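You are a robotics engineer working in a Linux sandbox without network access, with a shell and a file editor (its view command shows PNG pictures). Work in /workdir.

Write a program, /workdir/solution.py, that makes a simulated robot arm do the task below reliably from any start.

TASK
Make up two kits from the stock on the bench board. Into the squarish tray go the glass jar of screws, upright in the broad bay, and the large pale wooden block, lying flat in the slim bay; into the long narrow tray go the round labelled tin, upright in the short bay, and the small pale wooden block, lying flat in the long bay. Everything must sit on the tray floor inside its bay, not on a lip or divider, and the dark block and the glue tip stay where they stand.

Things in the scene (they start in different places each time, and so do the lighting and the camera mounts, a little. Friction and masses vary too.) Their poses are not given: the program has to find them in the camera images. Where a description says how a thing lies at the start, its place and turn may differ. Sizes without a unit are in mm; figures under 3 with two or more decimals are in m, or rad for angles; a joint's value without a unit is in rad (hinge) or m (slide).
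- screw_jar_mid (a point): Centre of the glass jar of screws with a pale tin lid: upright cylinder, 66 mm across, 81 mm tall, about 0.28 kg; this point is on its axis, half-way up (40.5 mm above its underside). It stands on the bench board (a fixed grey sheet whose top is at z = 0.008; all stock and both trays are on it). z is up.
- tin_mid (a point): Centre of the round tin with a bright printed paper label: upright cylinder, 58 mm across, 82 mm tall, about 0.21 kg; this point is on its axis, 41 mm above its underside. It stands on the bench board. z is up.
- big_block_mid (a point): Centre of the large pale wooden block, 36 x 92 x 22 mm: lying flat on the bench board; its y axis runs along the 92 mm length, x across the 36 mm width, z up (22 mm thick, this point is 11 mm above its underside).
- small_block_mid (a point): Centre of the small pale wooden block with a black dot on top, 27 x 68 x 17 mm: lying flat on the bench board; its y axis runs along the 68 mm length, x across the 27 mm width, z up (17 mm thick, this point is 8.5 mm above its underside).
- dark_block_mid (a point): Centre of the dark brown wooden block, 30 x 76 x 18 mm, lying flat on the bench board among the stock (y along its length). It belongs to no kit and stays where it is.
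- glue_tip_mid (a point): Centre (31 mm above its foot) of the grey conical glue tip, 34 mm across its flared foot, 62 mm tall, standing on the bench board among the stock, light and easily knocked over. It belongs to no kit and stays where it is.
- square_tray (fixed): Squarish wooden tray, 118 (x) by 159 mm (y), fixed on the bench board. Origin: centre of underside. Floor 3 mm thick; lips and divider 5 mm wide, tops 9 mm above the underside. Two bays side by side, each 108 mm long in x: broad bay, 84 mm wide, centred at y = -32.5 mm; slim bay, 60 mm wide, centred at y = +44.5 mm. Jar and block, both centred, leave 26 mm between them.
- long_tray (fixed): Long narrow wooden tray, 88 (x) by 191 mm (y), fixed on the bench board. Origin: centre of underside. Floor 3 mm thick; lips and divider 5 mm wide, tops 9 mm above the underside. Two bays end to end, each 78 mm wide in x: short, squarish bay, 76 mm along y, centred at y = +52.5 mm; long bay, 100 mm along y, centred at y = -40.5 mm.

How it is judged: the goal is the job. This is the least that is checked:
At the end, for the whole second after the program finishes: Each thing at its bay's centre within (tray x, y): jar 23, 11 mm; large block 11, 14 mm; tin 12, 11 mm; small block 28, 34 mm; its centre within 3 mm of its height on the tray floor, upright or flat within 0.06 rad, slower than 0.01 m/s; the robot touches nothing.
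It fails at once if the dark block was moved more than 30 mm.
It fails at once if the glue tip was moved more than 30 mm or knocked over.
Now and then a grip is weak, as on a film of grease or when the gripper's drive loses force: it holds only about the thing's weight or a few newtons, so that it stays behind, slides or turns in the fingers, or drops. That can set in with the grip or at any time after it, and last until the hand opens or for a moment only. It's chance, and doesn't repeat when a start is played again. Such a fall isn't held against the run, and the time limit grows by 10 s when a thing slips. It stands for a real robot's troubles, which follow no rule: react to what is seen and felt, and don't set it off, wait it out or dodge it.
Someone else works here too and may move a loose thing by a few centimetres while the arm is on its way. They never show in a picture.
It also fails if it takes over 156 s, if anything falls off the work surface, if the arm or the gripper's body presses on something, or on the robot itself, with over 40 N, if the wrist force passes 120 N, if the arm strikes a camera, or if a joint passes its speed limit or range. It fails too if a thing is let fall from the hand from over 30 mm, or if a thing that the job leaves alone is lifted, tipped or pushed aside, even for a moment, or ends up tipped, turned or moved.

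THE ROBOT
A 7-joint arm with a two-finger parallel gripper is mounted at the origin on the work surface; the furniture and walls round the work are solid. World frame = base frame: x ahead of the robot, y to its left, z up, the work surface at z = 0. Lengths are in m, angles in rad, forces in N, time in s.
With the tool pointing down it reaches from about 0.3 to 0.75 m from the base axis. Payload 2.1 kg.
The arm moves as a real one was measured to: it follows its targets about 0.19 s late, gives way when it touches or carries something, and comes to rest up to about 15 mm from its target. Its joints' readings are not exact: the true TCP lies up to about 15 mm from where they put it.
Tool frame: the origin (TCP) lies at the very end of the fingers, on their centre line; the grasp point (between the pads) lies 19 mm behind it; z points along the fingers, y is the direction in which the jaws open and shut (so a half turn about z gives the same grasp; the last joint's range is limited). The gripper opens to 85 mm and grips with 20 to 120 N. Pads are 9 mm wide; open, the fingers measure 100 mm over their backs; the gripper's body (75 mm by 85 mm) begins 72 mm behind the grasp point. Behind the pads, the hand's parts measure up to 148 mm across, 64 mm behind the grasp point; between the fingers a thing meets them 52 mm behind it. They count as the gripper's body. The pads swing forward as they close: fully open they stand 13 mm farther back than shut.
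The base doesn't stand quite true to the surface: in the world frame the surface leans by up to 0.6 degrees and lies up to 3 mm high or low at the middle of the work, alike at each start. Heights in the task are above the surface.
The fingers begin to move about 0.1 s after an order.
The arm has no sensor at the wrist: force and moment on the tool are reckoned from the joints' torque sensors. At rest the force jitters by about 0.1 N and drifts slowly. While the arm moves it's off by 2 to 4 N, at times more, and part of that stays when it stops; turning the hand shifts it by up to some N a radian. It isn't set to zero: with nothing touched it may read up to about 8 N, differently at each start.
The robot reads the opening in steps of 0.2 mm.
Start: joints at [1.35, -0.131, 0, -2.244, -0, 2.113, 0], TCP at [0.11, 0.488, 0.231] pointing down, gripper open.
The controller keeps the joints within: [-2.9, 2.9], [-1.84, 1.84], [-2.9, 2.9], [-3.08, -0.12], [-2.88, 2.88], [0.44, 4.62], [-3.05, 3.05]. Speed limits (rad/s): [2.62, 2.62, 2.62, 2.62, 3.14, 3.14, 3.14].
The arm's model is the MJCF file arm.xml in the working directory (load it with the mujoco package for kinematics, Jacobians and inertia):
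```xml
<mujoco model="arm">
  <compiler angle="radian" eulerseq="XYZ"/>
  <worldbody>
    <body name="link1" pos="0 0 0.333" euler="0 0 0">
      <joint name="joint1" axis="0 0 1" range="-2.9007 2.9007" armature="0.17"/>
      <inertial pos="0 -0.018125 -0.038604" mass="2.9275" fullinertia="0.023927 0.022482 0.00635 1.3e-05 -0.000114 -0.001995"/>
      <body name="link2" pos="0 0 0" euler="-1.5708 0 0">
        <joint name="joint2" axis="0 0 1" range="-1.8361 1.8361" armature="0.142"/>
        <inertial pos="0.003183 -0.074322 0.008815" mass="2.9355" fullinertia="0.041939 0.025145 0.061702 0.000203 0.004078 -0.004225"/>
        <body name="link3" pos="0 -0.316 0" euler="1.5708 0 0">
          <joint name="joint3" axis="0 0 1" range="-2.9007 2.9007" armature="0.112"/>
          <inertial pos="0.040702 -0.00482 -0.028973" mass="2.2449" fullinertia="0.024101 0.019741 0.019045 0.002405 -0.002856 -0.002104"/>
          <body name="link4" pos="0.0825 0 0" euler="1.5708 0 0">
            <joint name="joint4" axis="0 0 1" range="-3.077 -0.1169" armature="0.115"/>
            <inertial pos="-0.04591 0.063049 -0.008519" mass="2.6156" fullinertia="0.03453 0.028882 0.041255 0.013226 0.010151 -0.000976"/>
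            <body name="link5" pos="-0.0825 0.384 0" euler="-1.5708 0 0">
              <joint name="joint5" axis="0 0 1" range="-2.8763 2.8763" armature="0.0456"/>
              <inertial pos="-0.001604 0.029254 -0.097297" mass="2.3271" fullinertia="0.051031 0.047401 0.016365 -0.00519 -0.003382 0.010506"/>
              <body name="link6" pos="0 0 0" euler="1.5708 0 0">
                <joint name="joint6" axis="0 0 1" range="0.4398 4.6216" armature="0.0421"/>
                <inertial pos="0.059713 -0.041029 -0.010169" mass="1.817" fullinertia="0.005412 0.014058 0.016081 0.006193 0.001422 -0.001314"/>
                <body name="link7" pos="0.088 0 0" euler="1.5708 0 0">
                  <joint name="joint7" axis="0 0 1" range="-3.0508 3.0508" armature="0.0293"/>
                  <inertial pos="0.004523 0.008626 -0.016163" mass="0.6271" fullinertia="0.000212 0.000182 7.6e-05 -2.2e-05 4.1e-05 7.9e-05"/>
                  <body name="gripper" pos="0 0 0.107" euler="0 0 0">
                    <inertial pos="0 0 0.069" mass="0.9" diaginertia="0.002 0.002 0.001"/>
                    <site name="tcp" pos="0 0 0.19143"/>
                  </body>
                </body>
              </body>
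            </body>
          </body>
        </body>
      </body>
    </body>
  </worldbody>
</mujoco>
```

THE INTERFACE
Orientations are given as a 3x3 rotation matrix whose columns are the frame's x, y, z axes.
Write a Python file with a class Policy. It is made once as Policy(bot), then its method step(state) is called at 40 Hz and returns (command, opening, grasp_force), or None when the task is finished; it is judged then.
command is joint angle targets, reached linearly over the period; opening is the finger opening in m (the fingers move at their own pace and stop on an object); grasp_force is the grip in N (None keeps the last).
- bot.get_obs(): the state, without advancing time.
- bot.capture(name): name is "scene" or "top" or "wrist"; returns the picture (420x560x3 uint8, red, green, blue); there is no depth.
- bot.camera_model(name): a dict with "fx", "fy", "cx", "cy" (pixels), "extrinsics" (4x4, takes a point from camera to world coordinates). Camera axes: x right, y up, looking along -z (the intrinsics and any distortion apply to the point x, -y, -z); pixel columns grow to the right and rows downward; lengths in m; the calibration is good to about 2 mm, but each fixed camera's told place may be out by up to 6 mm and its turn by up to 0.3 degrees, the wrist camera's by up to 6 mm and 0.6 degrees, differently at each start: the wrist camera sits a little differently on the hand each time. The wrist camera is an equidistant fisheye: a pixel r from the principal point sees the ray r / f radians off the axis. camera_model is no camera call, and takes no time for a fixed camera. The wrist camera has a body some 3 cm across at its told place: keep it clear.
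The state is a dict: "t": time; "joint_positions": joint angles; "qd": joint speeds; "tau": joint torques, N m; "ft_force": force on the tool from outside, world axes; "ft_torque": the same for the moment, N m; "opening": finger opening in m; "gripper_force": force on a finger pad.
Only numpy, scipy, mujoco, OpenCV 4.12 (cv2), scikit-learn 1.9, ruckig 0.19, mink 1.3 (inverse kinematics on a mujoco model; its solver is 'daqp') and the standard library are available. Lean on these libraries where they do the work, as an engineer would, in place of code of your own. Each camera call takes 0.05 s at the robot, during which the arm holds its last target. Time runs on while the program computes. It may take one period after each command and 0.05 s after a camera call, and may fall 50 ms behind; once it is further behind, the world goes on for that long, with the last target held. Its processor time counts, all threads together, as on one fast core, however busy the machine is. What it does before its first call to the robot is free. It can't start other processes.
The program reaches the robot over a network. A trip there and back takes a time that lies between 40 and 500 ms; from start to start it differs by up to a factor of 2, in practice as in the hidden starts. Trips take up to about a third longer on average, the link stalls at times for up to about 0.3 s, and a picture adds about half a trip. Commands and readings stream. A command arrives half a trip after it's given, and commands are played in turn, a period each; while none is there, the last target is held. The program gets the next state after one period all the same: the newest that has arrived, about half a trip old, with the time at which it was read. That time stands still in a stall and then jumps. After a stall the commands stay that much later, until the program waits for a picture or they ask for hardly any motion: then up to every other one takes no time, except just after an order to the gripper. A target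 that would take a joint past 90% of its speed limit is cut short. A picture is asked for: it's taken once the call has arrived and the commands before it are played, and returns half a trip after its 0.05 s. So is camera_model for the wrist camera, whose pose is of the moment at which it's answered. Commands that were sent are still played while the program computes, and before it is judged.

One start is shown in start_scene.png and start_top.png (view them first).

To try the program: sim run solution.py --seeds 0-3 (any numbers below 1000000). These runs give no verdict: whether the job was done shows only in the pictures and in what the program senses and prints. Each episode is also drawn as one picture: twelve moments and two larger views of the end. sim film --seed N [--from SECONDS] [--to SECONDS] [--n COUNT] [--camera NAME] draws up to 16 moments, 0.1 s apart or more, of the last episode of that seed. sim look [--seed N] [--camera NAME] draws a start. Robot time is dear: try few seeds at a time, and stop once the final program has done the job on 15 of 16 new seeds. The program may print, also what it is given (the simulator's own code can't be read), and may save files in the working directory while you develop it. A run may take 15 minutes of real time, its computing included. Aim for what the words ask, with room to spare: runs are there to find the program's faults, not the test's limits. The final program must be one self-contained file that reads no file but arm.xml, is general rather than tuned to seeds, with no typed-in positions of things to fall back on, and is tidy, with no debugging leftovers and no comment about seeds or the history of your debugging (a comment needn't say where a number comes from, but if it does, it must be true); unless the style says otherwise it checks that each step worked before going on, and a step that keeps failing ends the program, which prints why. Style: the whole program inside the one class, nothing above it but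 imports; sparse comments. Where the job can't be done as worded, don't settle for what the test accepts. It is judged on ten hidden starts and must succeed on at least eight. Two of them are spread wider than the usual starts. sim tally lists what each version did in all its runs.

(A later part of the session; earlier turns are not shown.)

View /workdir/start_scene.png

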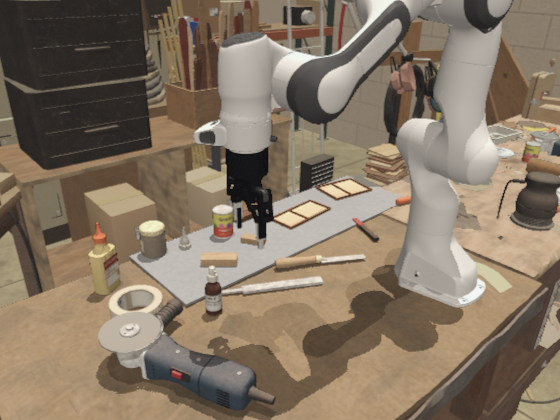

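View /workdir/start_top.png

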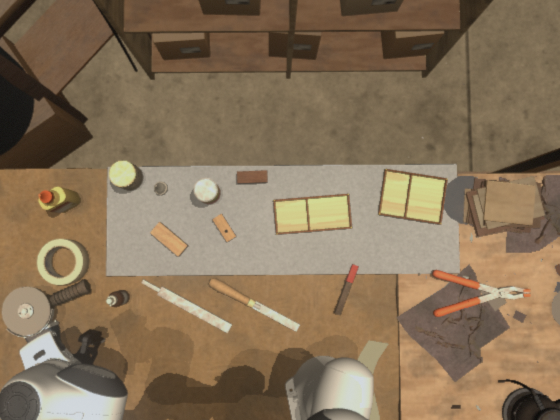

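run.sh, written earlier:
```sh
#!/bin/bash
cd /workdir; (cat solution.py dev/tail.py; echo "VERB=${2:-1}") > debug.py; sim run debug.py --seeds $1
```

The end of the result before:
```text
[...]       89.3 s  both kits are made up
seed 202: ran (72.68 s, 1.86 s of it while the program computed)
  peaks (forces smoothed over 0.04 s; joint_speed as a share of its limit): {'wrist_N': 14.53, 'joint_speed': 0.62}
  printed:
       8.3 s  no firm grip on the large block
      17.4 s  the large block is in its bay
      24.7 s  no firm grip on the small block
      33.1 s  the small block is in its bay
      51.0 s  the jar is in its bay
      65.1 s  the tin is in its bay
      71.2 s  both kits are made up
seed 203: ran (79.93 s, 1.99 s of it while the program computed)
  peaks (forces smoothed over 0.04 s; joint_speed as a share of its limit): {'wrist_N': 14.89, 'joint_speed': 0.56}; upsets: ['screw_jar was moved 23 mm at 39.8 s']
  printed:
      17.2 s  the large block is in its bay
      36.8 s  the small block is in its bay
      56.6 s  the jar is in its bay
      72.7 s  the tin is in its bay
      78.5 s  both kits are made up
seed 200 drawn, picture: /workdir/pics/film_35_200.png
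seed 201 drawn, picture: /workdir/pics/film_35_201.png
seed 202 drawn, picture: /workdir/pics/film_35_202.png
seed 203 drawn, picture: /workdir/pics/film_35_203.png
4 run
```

```bash
cd /workdir && cat > dev/ends.py <<'E'
import sys,glob,cv2,numpy as np
rows=[]
for s in sys.argv[1:]:
    f=sorted(glob.glob(f'pics/film_*_{s}.png'),key=lambda f:int(f.split('_')[1]))[-1]
    im=cv2.imread(f)[675:]
    cv2.putText(im,s,(10,40),0,1,(255,255,255),2); rows.append(im)
while len(rows)%2: rows.append(rows[0]*0)
cv2.imwrite('m.png',np.vstack([np.hstack(rows[i:i+2]) for i in range(0,len(rows),2)]))
E
python dev/ends.py 200 201 202 203
```

View /workdir/m.png

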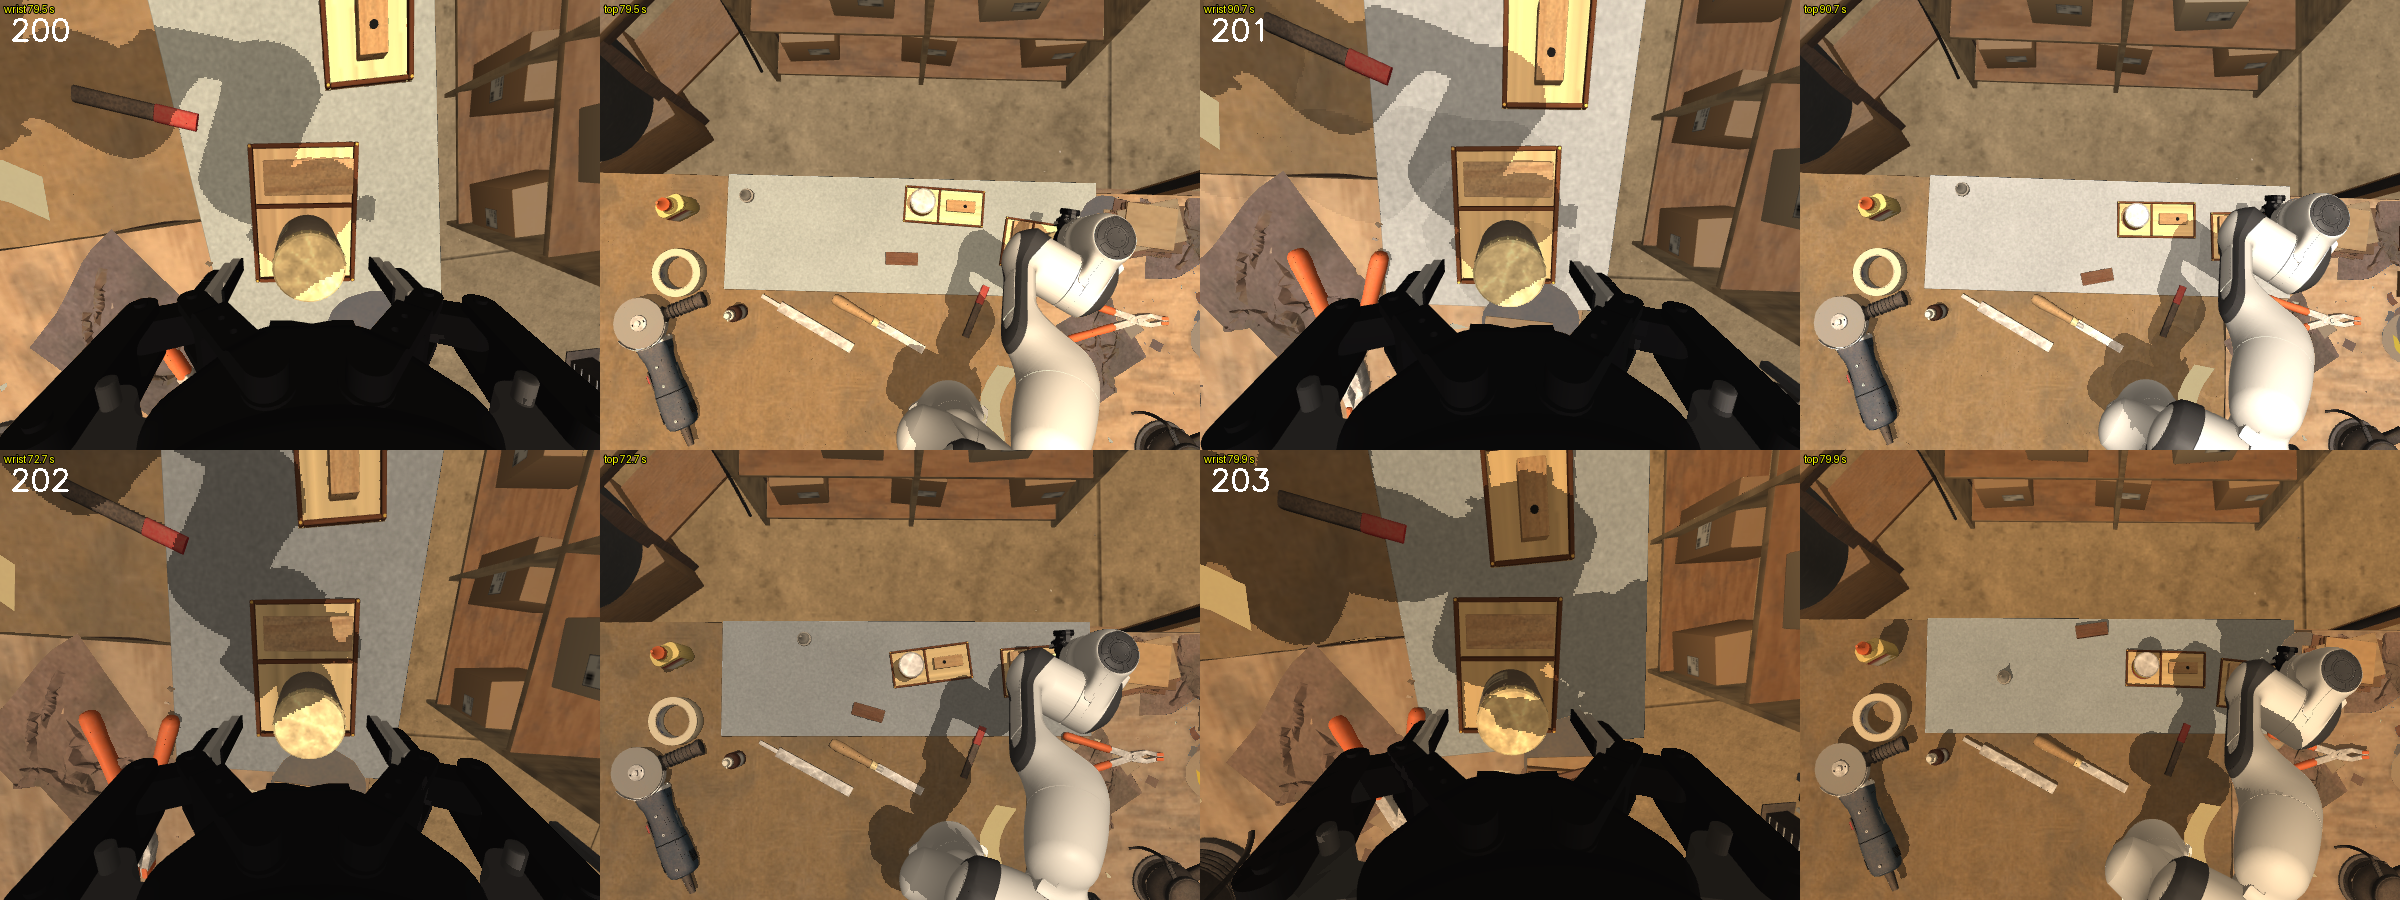

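```bash
cd /workdir && sim run solution.py --seeds 204-207 2>&1 | tee dev/final_b.txt; python dev/ends.py 204 205 206 207
```

View /workdir/m.png

```text
seed 204: ran (106.13 s, 2.26 s of it while the program computed)
  peaks (forces smoothed over 0.04 s; joint_speed as a share of its limit): {'wrist_N': 13.47, 'joint_speed': 0.61}
  printed:
      20.6 s  the small block is in its bay
      38.0 s  the tin is in its bay
      41.2 s  the jar is in the way of the large block
      72.1 s  the large block is in its bay
      79.9 s  no firm grip on the jar
      98.2 s  the jar is in its bay
     104.6 s  both kits are made up
seed 205: ran (86.44 s, 2.36 s of it while the program computed)
  peaks (forces smoothed over 0.04 s; joint_speed as a share of its limit): {'wrist_N': 12.06, 'joint_speed': 0.55}; upsets: ['screw_jar was moved 21 mm at 24.1 s']
  printed:
      20.8 s  the large block is in its bay
      41.3 s  the small block is in its bay
      61.5 s  the jar is in its bay
      78.7 s  the tin is in its bay
      85.0 s  both kits are made up
seed 206: ran (78.98 s, 1.55 s of it while the program computed)
  peaks (forces smoothed over 0.04 s; joint_speed as a share of its limit): {'wrist_N': 14.45, 'joint_speed': 0.62}; upsets: ['screw_jar was moved 22 mm at 3.7 s']
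  printed:
       8.2 s  no firm grip on the large block
      18.8 s  the large block is in its bay
      34.9 s  the small block is in its bay
      52.8 s  the jar is in its bay
      71.3 s  the tin is in its bay
      77.5 s  both kits are made up
seed 207: ran (125.56 s, 3.48 s of it while the program computed)
  peaks (forces smoothed over 0.04 s; joint_speed as a share of its limit): {'wrist_N': 15.6, 'joint_speed': 0.55}; upsets: ['screw_jar was moved 16 mm at 3.2 s']
  printed:
      23.2 s  the large block is in its bay
      38.3 s  the small block is in its bay
      55.9 s  the jar is in its bay
      73.6 s  the tin is in its bay
      79.5 s  the jar needs another look
      79.5 s  the large block needs another look
      82.1 s  the jar is in the way of the large block
     102.4 s  the large block isn't seen where it was
     106.5 s  the large block is in its bay
     123.5 s  the jar is in its bay
     124.0 s  both kits are made up
seed 204 drawn, picture: /workdir/pics/film_39_204.png
seed 205 drawn, picture: /workdir/pics/film_39_205.png
seed 206 drawn, picture: /workdir/pics/film_39_206.png
seed 207 drawn, picture: /workdir/pics/film_39_207.png
4 run
```

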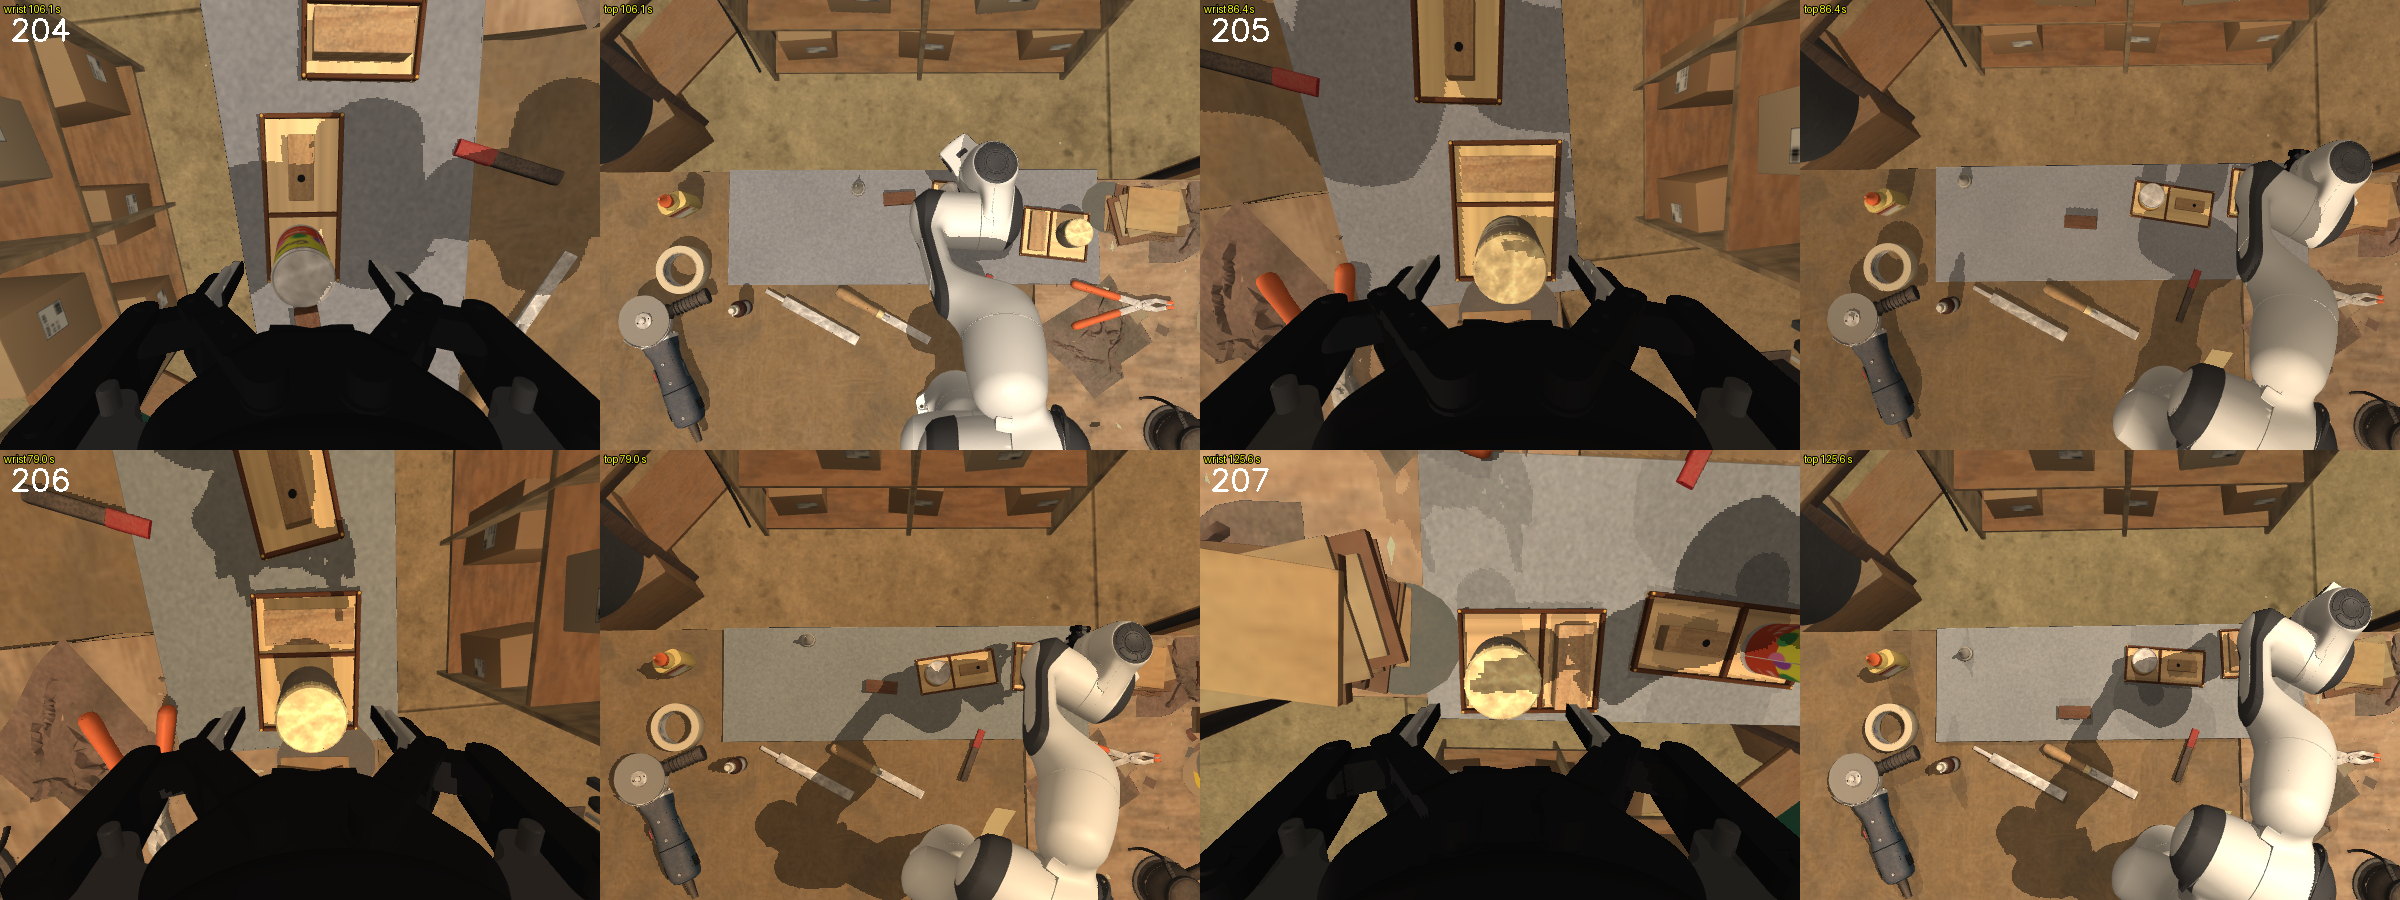

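```bash
cd /workdir && dev/run.sh 207 0; f=$(ls -t dev/log_* | head -1); echo $f; grep -n "" $f | sed -n '15,30p;85,170p'
```

```text
seed 207: ran (49.15 s, 2.58 s of it while the program computed)
  peaks (forces smoothed over 0.04 s; joint_speed as a share of its limit): {'wrist_N': 24.17, 'joint_speed': 0.37}; upsets: ['screw_jar was moved 16 mm at 2.7 s']
  printed:
       cal True 1.0 [ -68.     4.9 -171.3] [ -63.9    2.  -171.3]
       grip large block 0 0.036 0.058 yaw 1.78 0.03 gap 35 jar
       lift 38
      22.8 s  the large block isn't seen to be seated in its bay
       overstep large block 10.0
      26.0 s  the fingers didn't get round the large block
       overstep large block 0.6
      30.1 s  the fingers didn't get round the large block
       overstep large block 92.5
      35.6 s  the fingers didn't get round the large block
       overstep large block 3.0
      42.9 s  the fingers didn't get round the large block
       overstep large block 7.3
      47.6 s  the fingers didn't get round the large block
    Stopped: the large block couldn't be placed in 6 tries
    tag 5493 friction [[-1.09, -1.24, 0.0, 0.3, 0.0, -0.44, -0.35], [0.71, 0.02, 0.0, 1.42, 0.0, 0.81, 0.45]]
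seed 207 drawn, picture: /workdir/pics/film_40_207.png
1 run
dev/log_5493.txt
15:   8.6 look#3 at [0.528 0.37  0.126 1.775] err [-0.2 -0.9 -1.7 -3.3] tilt [-0. -2.] Fz -0.4 op 85.0 0
16:         large block [-0.2 -1.5  6.4] z 19.3 [1.0]
17:         jar [ 2.9 -2.3  2.6] z 15.6 [0.89]
18:         tin [-2.9 -3.4  4.9] z 17.8 [0.96]
19:   10.8 look#4 at [0.496 0.256 0.044 1.774] err [-1.  -4.6 -3.3 -2. ] tilt [ 1. -2.] Fz -0.7 op 58.0 0
20:         large block [-1.   1.7 -0.6] z 17.1 [1.0]
21:   12.0 look#5 at [0.497 0.261 0.048 1.777] err [ 0.7 -1.7  0.7 -0.5] tilt [ 0. -2.] Fz -0.4 op 58.0 0
22:         large block [ 0.  -0.2  0.2] z 17.2 [1.0]
23:   13.3 look#6 at [0.496 0.262 0.026 1.777] err [ 0.4 -0.5  1.2 -0.5] tilt [ 3. -1.] Fz -0.1 op 58.0 0
24:         large block [-0.2  0.5  0. ] z 17.2 [1.0]
25:   grip large block 0 0.036 0.058 yaw 1.78 0.03 gap 35 jar
26:   14.1 sync [0.4969 0.262  0.0272 1.7771] err [ 0.6  0.3  0.8 -0. ] F [-0.6 -0.2 -1.1] op 32.7 61
27:   lift 38
28:   15.4 look#7 at [0.499 0.263 0.066 1.777] err [ 1.8  0.9  1.1 -0.3] tilt [-0. -3.] Fz -1.0 op 32.7 61
29:         held [0.9 0.  9.9] (array([ 1.2, -0.2,  9.9]), array([-0.,  0.])) [1.0]
30:         square tray [-2.5 -1.8 -4.8] z 11.9 [0.81]
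```

```bash
cd /workdir && sed -n '28,100p' dev/log_5493.txt; cat dev/show.py dev/bench.py dev/replay.py; python dev/show.py 5493:8,9,10,11,12,13
```

View /workdir/m.png

```text
   15.4 look#7 at [0.499 0.263 0.066 1.777] err [ 1.8  0.9  1.1 -0.3] tilt [-0. -3.] Fz -1.0 op 32.7 61
         held [0.9 0.  9.9] (array([ 1.2, -0.2,  9.9]), array([-0.,  0.])) [1.0]
         square tray [-2.5 -1.8 -4.8] z 11.9 [0.81]
   19.4 look#8 at [ 0.48  -0.185  0.066  0.032] err [-1.6 -0.5  0.5 -0.2] tilt [-0. -2.] Fz -1.2 op 32.7 61
         held [ 1.2 -0.2  9.9] (array([ 0.9, -0.1,  9.9]), array([-0.,  0.])) [0.91, 1.0]
   21.0 sync [ 0.482  -0.1862  0.0294  0.0343] err [ 2.7  0.5 10.6  0.1] F [-2.6 -0.5  5.4] op 32.7 62
         square tray [-0.3  0.1  1. ] z 12.9 [0.77]
   22.8 look#9 at [ 0.485 -0.187  0.077  0.035] err [ 3.  -0.5  2.4  0.4] tilt [-0. -2.] Fz -0.9 op 44.0 0
         large block None z None [0.43, 0.57]
  22.8 s  the large block isn't seen to be seated in its bay
         square tray [-0.7 -1.2  1.1] z 13.4 [0.82]
   24.6 look#10 at [ 0.486 -0.187  0.128  0.034] err [ 2.7 -0.8  0.2  0.9] tilt [ 2. -1.] Fz -0.8 op 85.0 0
         large block [ -3.6  19.9 -13.3] z 0.1 [0.55, 0.6, 0.57, 0.58, 0.57, 0.56, 0.53]
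   overstep large block 10.0
  26.0 s  the fingers didn't get round the large block
         square tray [-0.1 -0.8  0.9] z 13.7 [0.86]
         long tray [ 0.3  1.6 -2.9] z 10.9 [0.99]
   28.0 look#11 at [ 0.48  -0.166  0.13   0.068] err [1.2 0.6 2.6 0.8] tilt [-2. -1.] Fz -0.2 op 85.0 0
         large block None z None [0.45, 0.79]
         large block [  2.5 -29.3   3. ] z 16.7 [0.6, 0.79, 0.6, 0.65, 0.57, 0.65, 0.6]
   overstep large block 0.6
         square tray [0.6 1.7 0.1] z 12.4 [0.84]
   30.1 look#12 at [ 0.48  -0.195  0.043  0.118] err [-1.7  1.3 -3.6  1.9] tilt [-0. -6.] Fz 0.0 op 58.0 0
         large block None z None [0.35, 0.54, 0.57, 0.51, 0.67, 0.53, 0.57]
  30.1 s  the fingers didn't get round the large block
         square tray [-0.6 -0.7  0.2] z 13.0 [0.73]
   32.1 look#13 at [ 0.481 -0.195  0.13   0.117] err [-0.5  1.4  2.   1.2] tilt [-2. -1.] Fz -0.1 op 85.0 0
         large block None z None [0.41, 0.45]
         large block [ -4.1 -66.8   3. ] z 16.0 [0.33, 0.29, 0.67, 0.67, 0.29, 0.47, 0.48]
   overstep large block 92.5
         square tray [-0.6  2.3  2.5] z 15.5 [0.98]
   35.6 look#14 at [ 0.476 -0.262  0.041  1.603] err [-0.8  2.  -4.8  0.3] tilt [-6. -5.] Fz 0.0 op 58.0 0
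         large block None z None [0.09, 0.34, 0.05, 0.05, 0.09, 0.05, 0.05]
  35.6 s  the fingers didn't get round the large block
         square tray [-1.2 -1.1  0.6] z 14.9 [1.0]
   37.7 look#15 at [ 0.477 -0.261  0.132  1.602] err [ 0.4  0.9  2.4 -0.4] tilt [-1. -3.] Fz -1.9 op 85.0 0
         large block None z None [0.31, 0.46, 0.47, 0.45, 0.45, 0.45, 0.48]
         large block [-5.7 69.2  3. ] z 17.9 [0.31, 0.71, 0.78, 0.75, 0.82, 0.56, 0.62]
   overstep large block 3.0
         square tray [ 2.7  1.4 -1.8] z 13.1 [0.72]
   41.5 look#16 at [ 0.472 -0.193  0.043 -0.144] err [ 2.   1.1 -4.6  1.9] tilt [ 0. -6.] Fz 0.1 op 58.0 0
         large block [13.7  4.6 -1.8] z 16.1 [0.68, 0.39, 0.69, 0.76, 0.67, 0.74, 0.69]
         square tray [-0.3 -0.1 -0.1] z 13.0 [0.78]
   42.9 look#17 at [ 0.482 -0.187  0.048 -0.033] err [-1.3  3.1  1.6  0.8] tilt [-2. -5.] Fz -0.5 op 58.0 0
         large block None z None [0.25, 0.48]
  42.9 s  the fingers didn't get round the large block
         square tray [-0.6 -1.   0.3] z 13.3 [0.91]
   44.9 look#18 at [ 0.482 -0.189  0.128 -0.032] err [-0.5  1.6 -0.1  1. ] tilt [-5. -0.] Fz -0.5 op 85.0 0
         large block [-2.2 22.7  3. ] z 16.3 [0.53, 0.78, 0.65, 0.65, 0.73, 0.74, 0.65]
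   overstep large block 7.3
         square tray [ 1.5  1.4 -0.8] z 12.6 [0.89]
         long tray [-0.4  2.1 -0.3] z 12.2 [0.98]
   46.7 look#19 at [ 0.482 -0.168  0.042  0.053] err [ 2.2  1.3 -4.4  2.9] tilt [-1. -6.] Fz -0.5 op 58.0 0
         large block [  2.3   2.9 -11.9] z 4.4 [0.48, 0.68, 0.62, 0.62, 0.68, 0.63, 0.69]
  47.6 s  the fingers didn't get round the large block
Stopped: the large block couldn't be placed in 6 triesimport sys; sys.path.insert(0,'.')
import numpy as np,cv2,pickle
from solution import Policy
def load(tag): return pickle.load(open(f'dev/r_{tag}.pkl','rb'))
def mk(P,r):
    v=P.make_view(r['image'],r['camera'],r['T'],r['fisheye']); v.hand=r['hand']; P.state=r['state']; return v
if __name__=='__main__':
  out=[]; P=Policy(None); k=1.5
  for a in sys.argv[1:]:
    tag,ids=a.split(':'); rec,*_=load(tag)
    for i in map(int,ids.split(',')):
      r=rec[i]; v=mk(P,r); big=cv2.resize(r['image'][...,::-1],None,fx=k,fy=k)
      for n,T,sh in r['fits']:
        if n=='pads': continue
        for u in P.project(v,P.apply(T,P.outline(n,T,v.T[:3,3])[0])): cv2.circle(big,tuple(((u+.5)*k-.5).round().astype(int).tolist()),1,(255,0,0) if sh>.6 else (0,0,255),-1)
      cs,_=cv2.findContours(cv2.resize((~r['free']).astype('u1'),None,fx=k,fy=k),cv2.RETR_LIST,cv2.CHAIN_APPROX_NONE); cv2.drawContours(big,cs,-1,(0,255,0))
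      cv2.putText(big,f'{tag}:{i}',(5,25),0,.8,(255,255,255),2); out.append(big[:540,60:780])
  while len(out)%3: out.append(out[0]*0)
  cv2.imwrite('m.png',np.vstack([np.hstack(out[i:i+3]) for i in range(0,len(out),3)]))
import sys; sys.path.insert(0,'dev')
from show import *
np.set_printoptions(suppress=True,linewidth=200,precision=1)
from multiprocessing import Pool
def go(tag):
  rec,log,board,half=load(tag); L=[]; tr=[]; dz=[]
  for i,r in enumerate(rec[1:],1):
    P=Policy(None); P.board,P.board_half=board,half; P.map=dict(r['map']); P.shift=r['shift']; P.shifts=[1]; P.way=np.zeros(4)
    for T in P.map.values(): T[2,3]=.008
    v=mk(P,r); sh=[]; f=P.fit
    def w(*a): x=f(*a); sh.append(round(x[1]*100)); return x
    P.fit=w
    if not r['fisheye']:
        P.shift=np.zeros(3); P.balance(v)
        for k in P.TRAYS: v.trays[k]=P.map[k]; P.mark_lips(v,k,P.map[k])
        T=P.locate(v,'large block',P.bay('large block'),.02,.2); L.append(f"top{i}:{sh}{None if T is None else round(1e3*P.overstep('large block',T))}"); continue
    if r['state']['gripper_force']>1: continue
    P.hide_hand(v,r['state']['opening']); P.balance(v); P.find_trays(v,None); tr+=sh
    for k,T in v.trays.items():
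        o=[x for x in r['fits'] if x[0]==k and x[2]>.6]
        if o: dz.append((T[2,3]-o[0][1][2,3])*1e3)
    for name in P.BAYS:
      if np.linalg.norm(P.where(name)[:2,3]-r['hand'][:2,3])>.07: continue
      sh.clear(); T=P.locate(v,name,P.where(name),.02,.2); kit=P.BAYS[name][0]
      if T is None: L.append(f'\n   !!{i} {name} {sh}\n')
      elif P.overstep(name,T)<.03: L.append(f"{i}{name[0].upper()}:{max(sh)}/{1e3*P.overstep(name,T,v.trays.get(kit)):.0f}"+('TILT' if T[2,2]<.999 else ''))
      elif max(sh)<75: L.append(f'low{i}{name[0]}:{sh}')
  return tag+' trays min %d dz %.1f '%(min(tr+[100]),np.mean(dz))+' '.join(L)
with Pool(4) as p: print(*p.map(go,sys.argv[1:]),sep='\n')
import sys; sys.path.insert(0,'dev')
from show import *
np.set_printoptions(suppress=True,linewidth=200,precision=1)
out=[]
for a in sys.argv[1:]:
  tag,ids,name=a.split(':'); rec,log,board,half=load(tag); name={'L':'large block','S':'small block','J':'jar','T':'tin'}[name]
  for i in map(int,ids.split(',')):
    r=rec[i]; P=Policy(None); P.board,P.board_half=board,half; P.map=dict(r['map']); P.shift=r['shift']; P.shifts=[1]; P.way=np.zeros(4)
    for T in P.map.values(): T[2,3]=.008
    v=mk(P,r); P.hide_hand(v,r['state']['opening']); P.balance(v); P.find_trays(v,None)
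    sh=[]; f=P.fit
    def w(*a): x=f(*a); sh.append(round(x[1]*100)); return x
    P.fit=w; o=P.search
    def w2(*a): x=o(*a); sh.append(f's{x[0]:.2f}'); return x
    P.search=w2
    T=P.locate(v,name,P.where(name),.03,.3); kit=P.BAYS[name][0]
    print(a,i,sh,None if T is None else (T[:3,3]*1e3,T[:2,2]*100,round(1e3*P.overstep(name,T,v.trays.get(kit)),1)),{k:round(t[2,3]*1e3) for k,t in v.trays.items()})
    big=cv2.resize(r['image'][...,::-1],None,fx=1.5,fy=1.5)
    if T is not None:
      for u in P.project(v,P.apply(T,P.outline(name,T,v.T[:3,3])[0])): cv2.circle(big,tuple(((u+.5)*1.5-.5).round().astype(int).tolist()),1,(255,0,0),-1)
    cs,_=cv2.findContours(cv2.resize((v.lips>.5).astype('u1'),None,fx=1.5,fy=1.5),cv2.RETR_LIST,cv2.CHAIN_APPROX_NONE); cv2.drawContours(big,cs,-1,(0,255,0))
    out.append(big[90:560,190:670])
while len(out)%4: out.append(out[0]*0)
cv2.imwrite('m.png',np.vstack([np.hstack(out[i:i+4]) for i in range(0,len(out),4)]))
```

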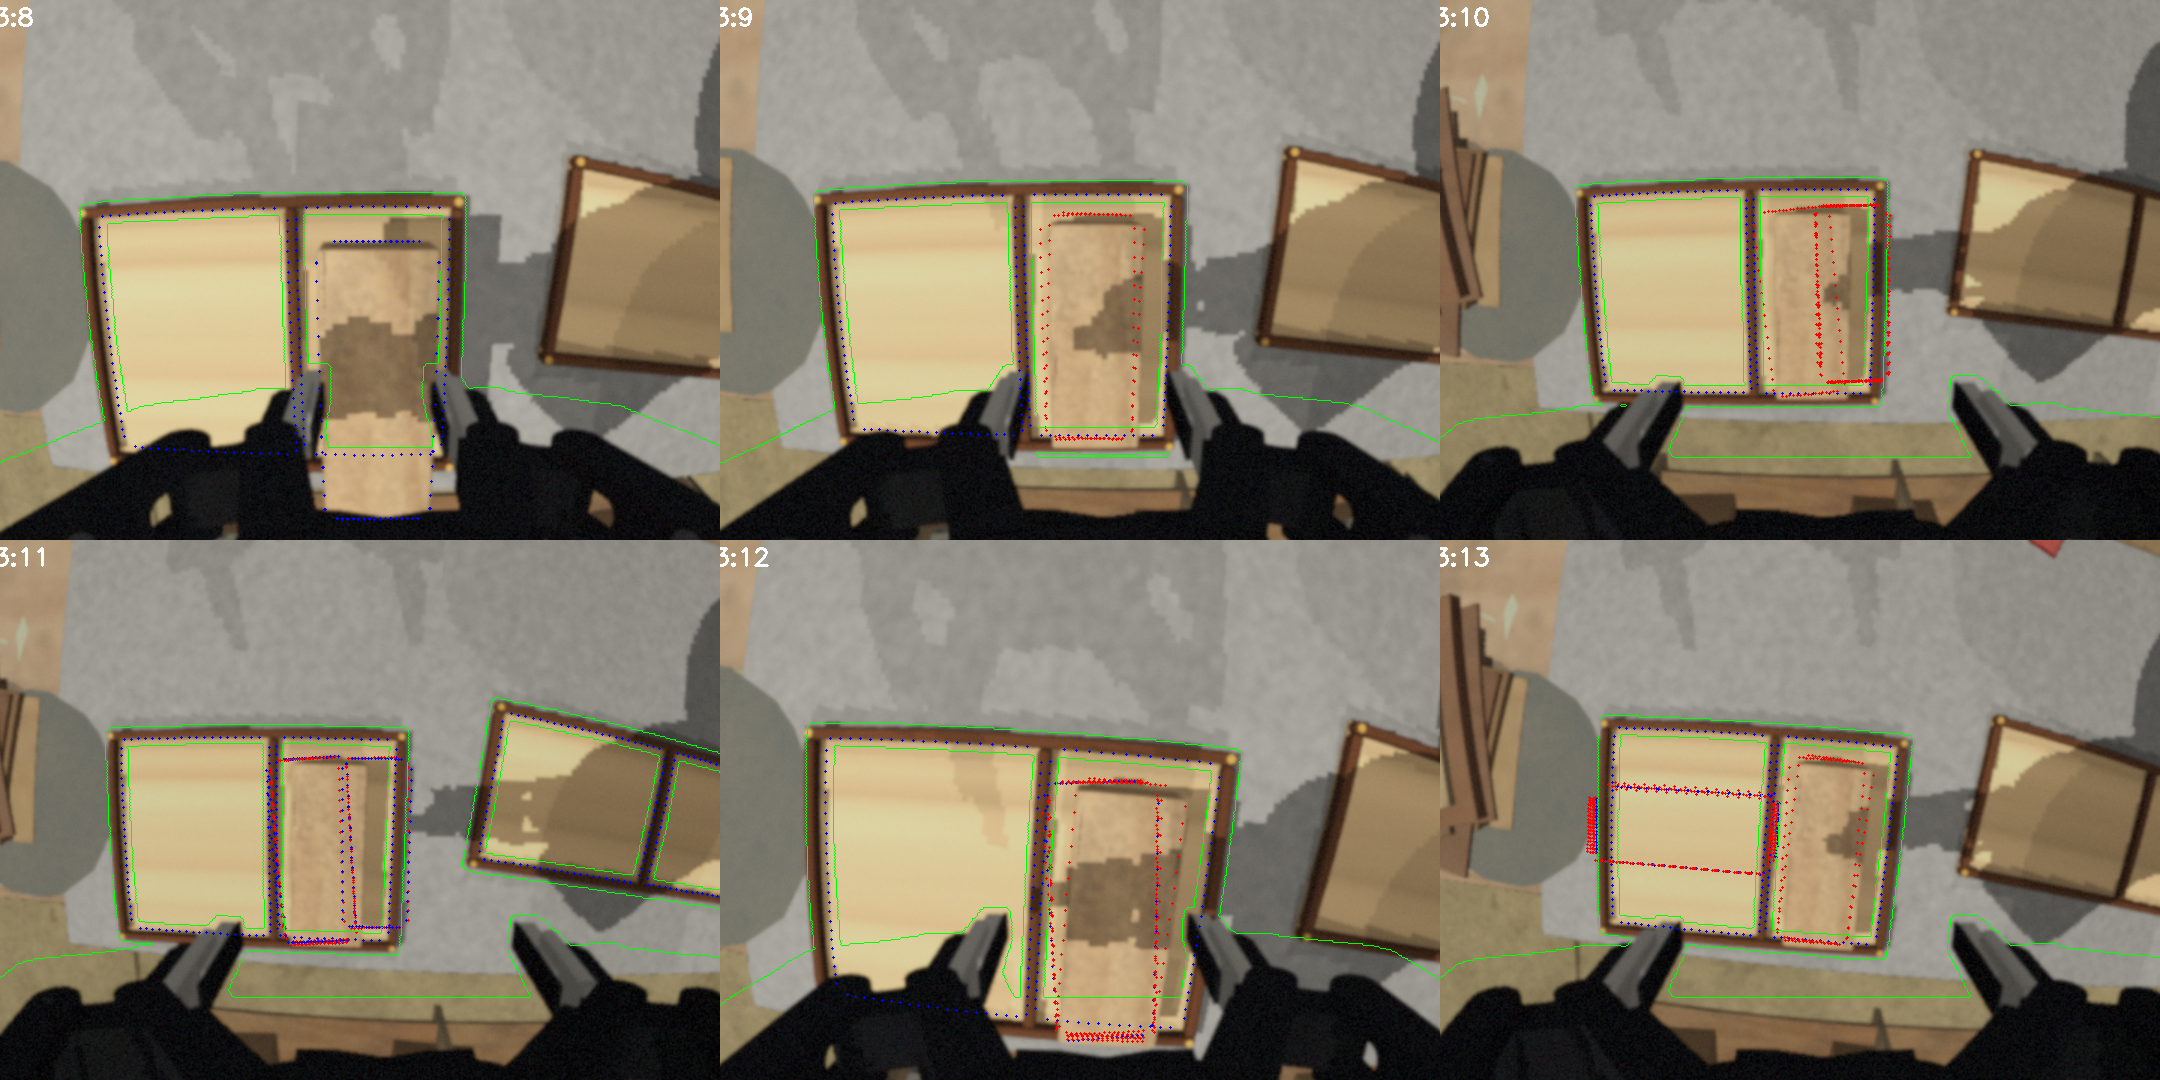

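```bash
cd /workdir && ls dev/*.pkl | tr '\n' ' '; cat > dev/cue.py <<'E'
import sys; sys.path.insert(0,'dev')
from show import *
rows=[]
for a in sys.argv[1:]:
  tag,ids=a.split(':'); rec,*_=load(tag)
  for i in map(int,ids.split(',')):
    im=rec[i]['image'][90:330,170:410].astype(np.float32)+8
    L=np.log(im); g=cv2.GaussianBlur(L,(0,0),0.8)
    red=g[...,0]-g[...,1]; yel=g[...,1]-g[...,2]; l=L.mean(2)
    n=lambda x,a,b: cv2.cvtColor((np.clip((x-a)/(b-a),0,1)*255).astype('u1'),cv2.COLOR_GRAY2BGR)
    hp=cv2.GaussianBlur(l,(0,0),0.9)-cv2.GaussianBlur(l,(0,0),2.5)
    rows.append(cv2.resize(np.hstack([rec[i]['image'][90:330,170:410,::-1],n(red,0,.3),n(yel,.15,.5),n(red-.5*yel,-.12,.1),n(hp,-.03,.03)]),None,fx=1.6,fy=1.6))
cv2.imwrite('m.png',np.vstack(rows))
E
python dev/cue.py 5493:9,11,12 451:6,29
```

View /workdir/m.png

```text
dev/probe_14221.pkl dev/r_1312.pkl dev/r_1504.pkl dev/r_1917.pkl dev/r_2260.pkl dev/r_251.pkl dev/r_397.pkl dev/r_451.pkl dev/r_5493.pkl dev/r_566888.pkl dev/r_6000.pkl dev/r_6702.pkl dev/r_7036.pkl dev/r_785.pkl dev/r_8005.pkl dev/r_8959.pkl dev/r_8995.pkl dev/r_9253.pkl dev/r_9891.pkl dev/r_a.pkl dev/r_b.pkl dev/r_c.pkl
```

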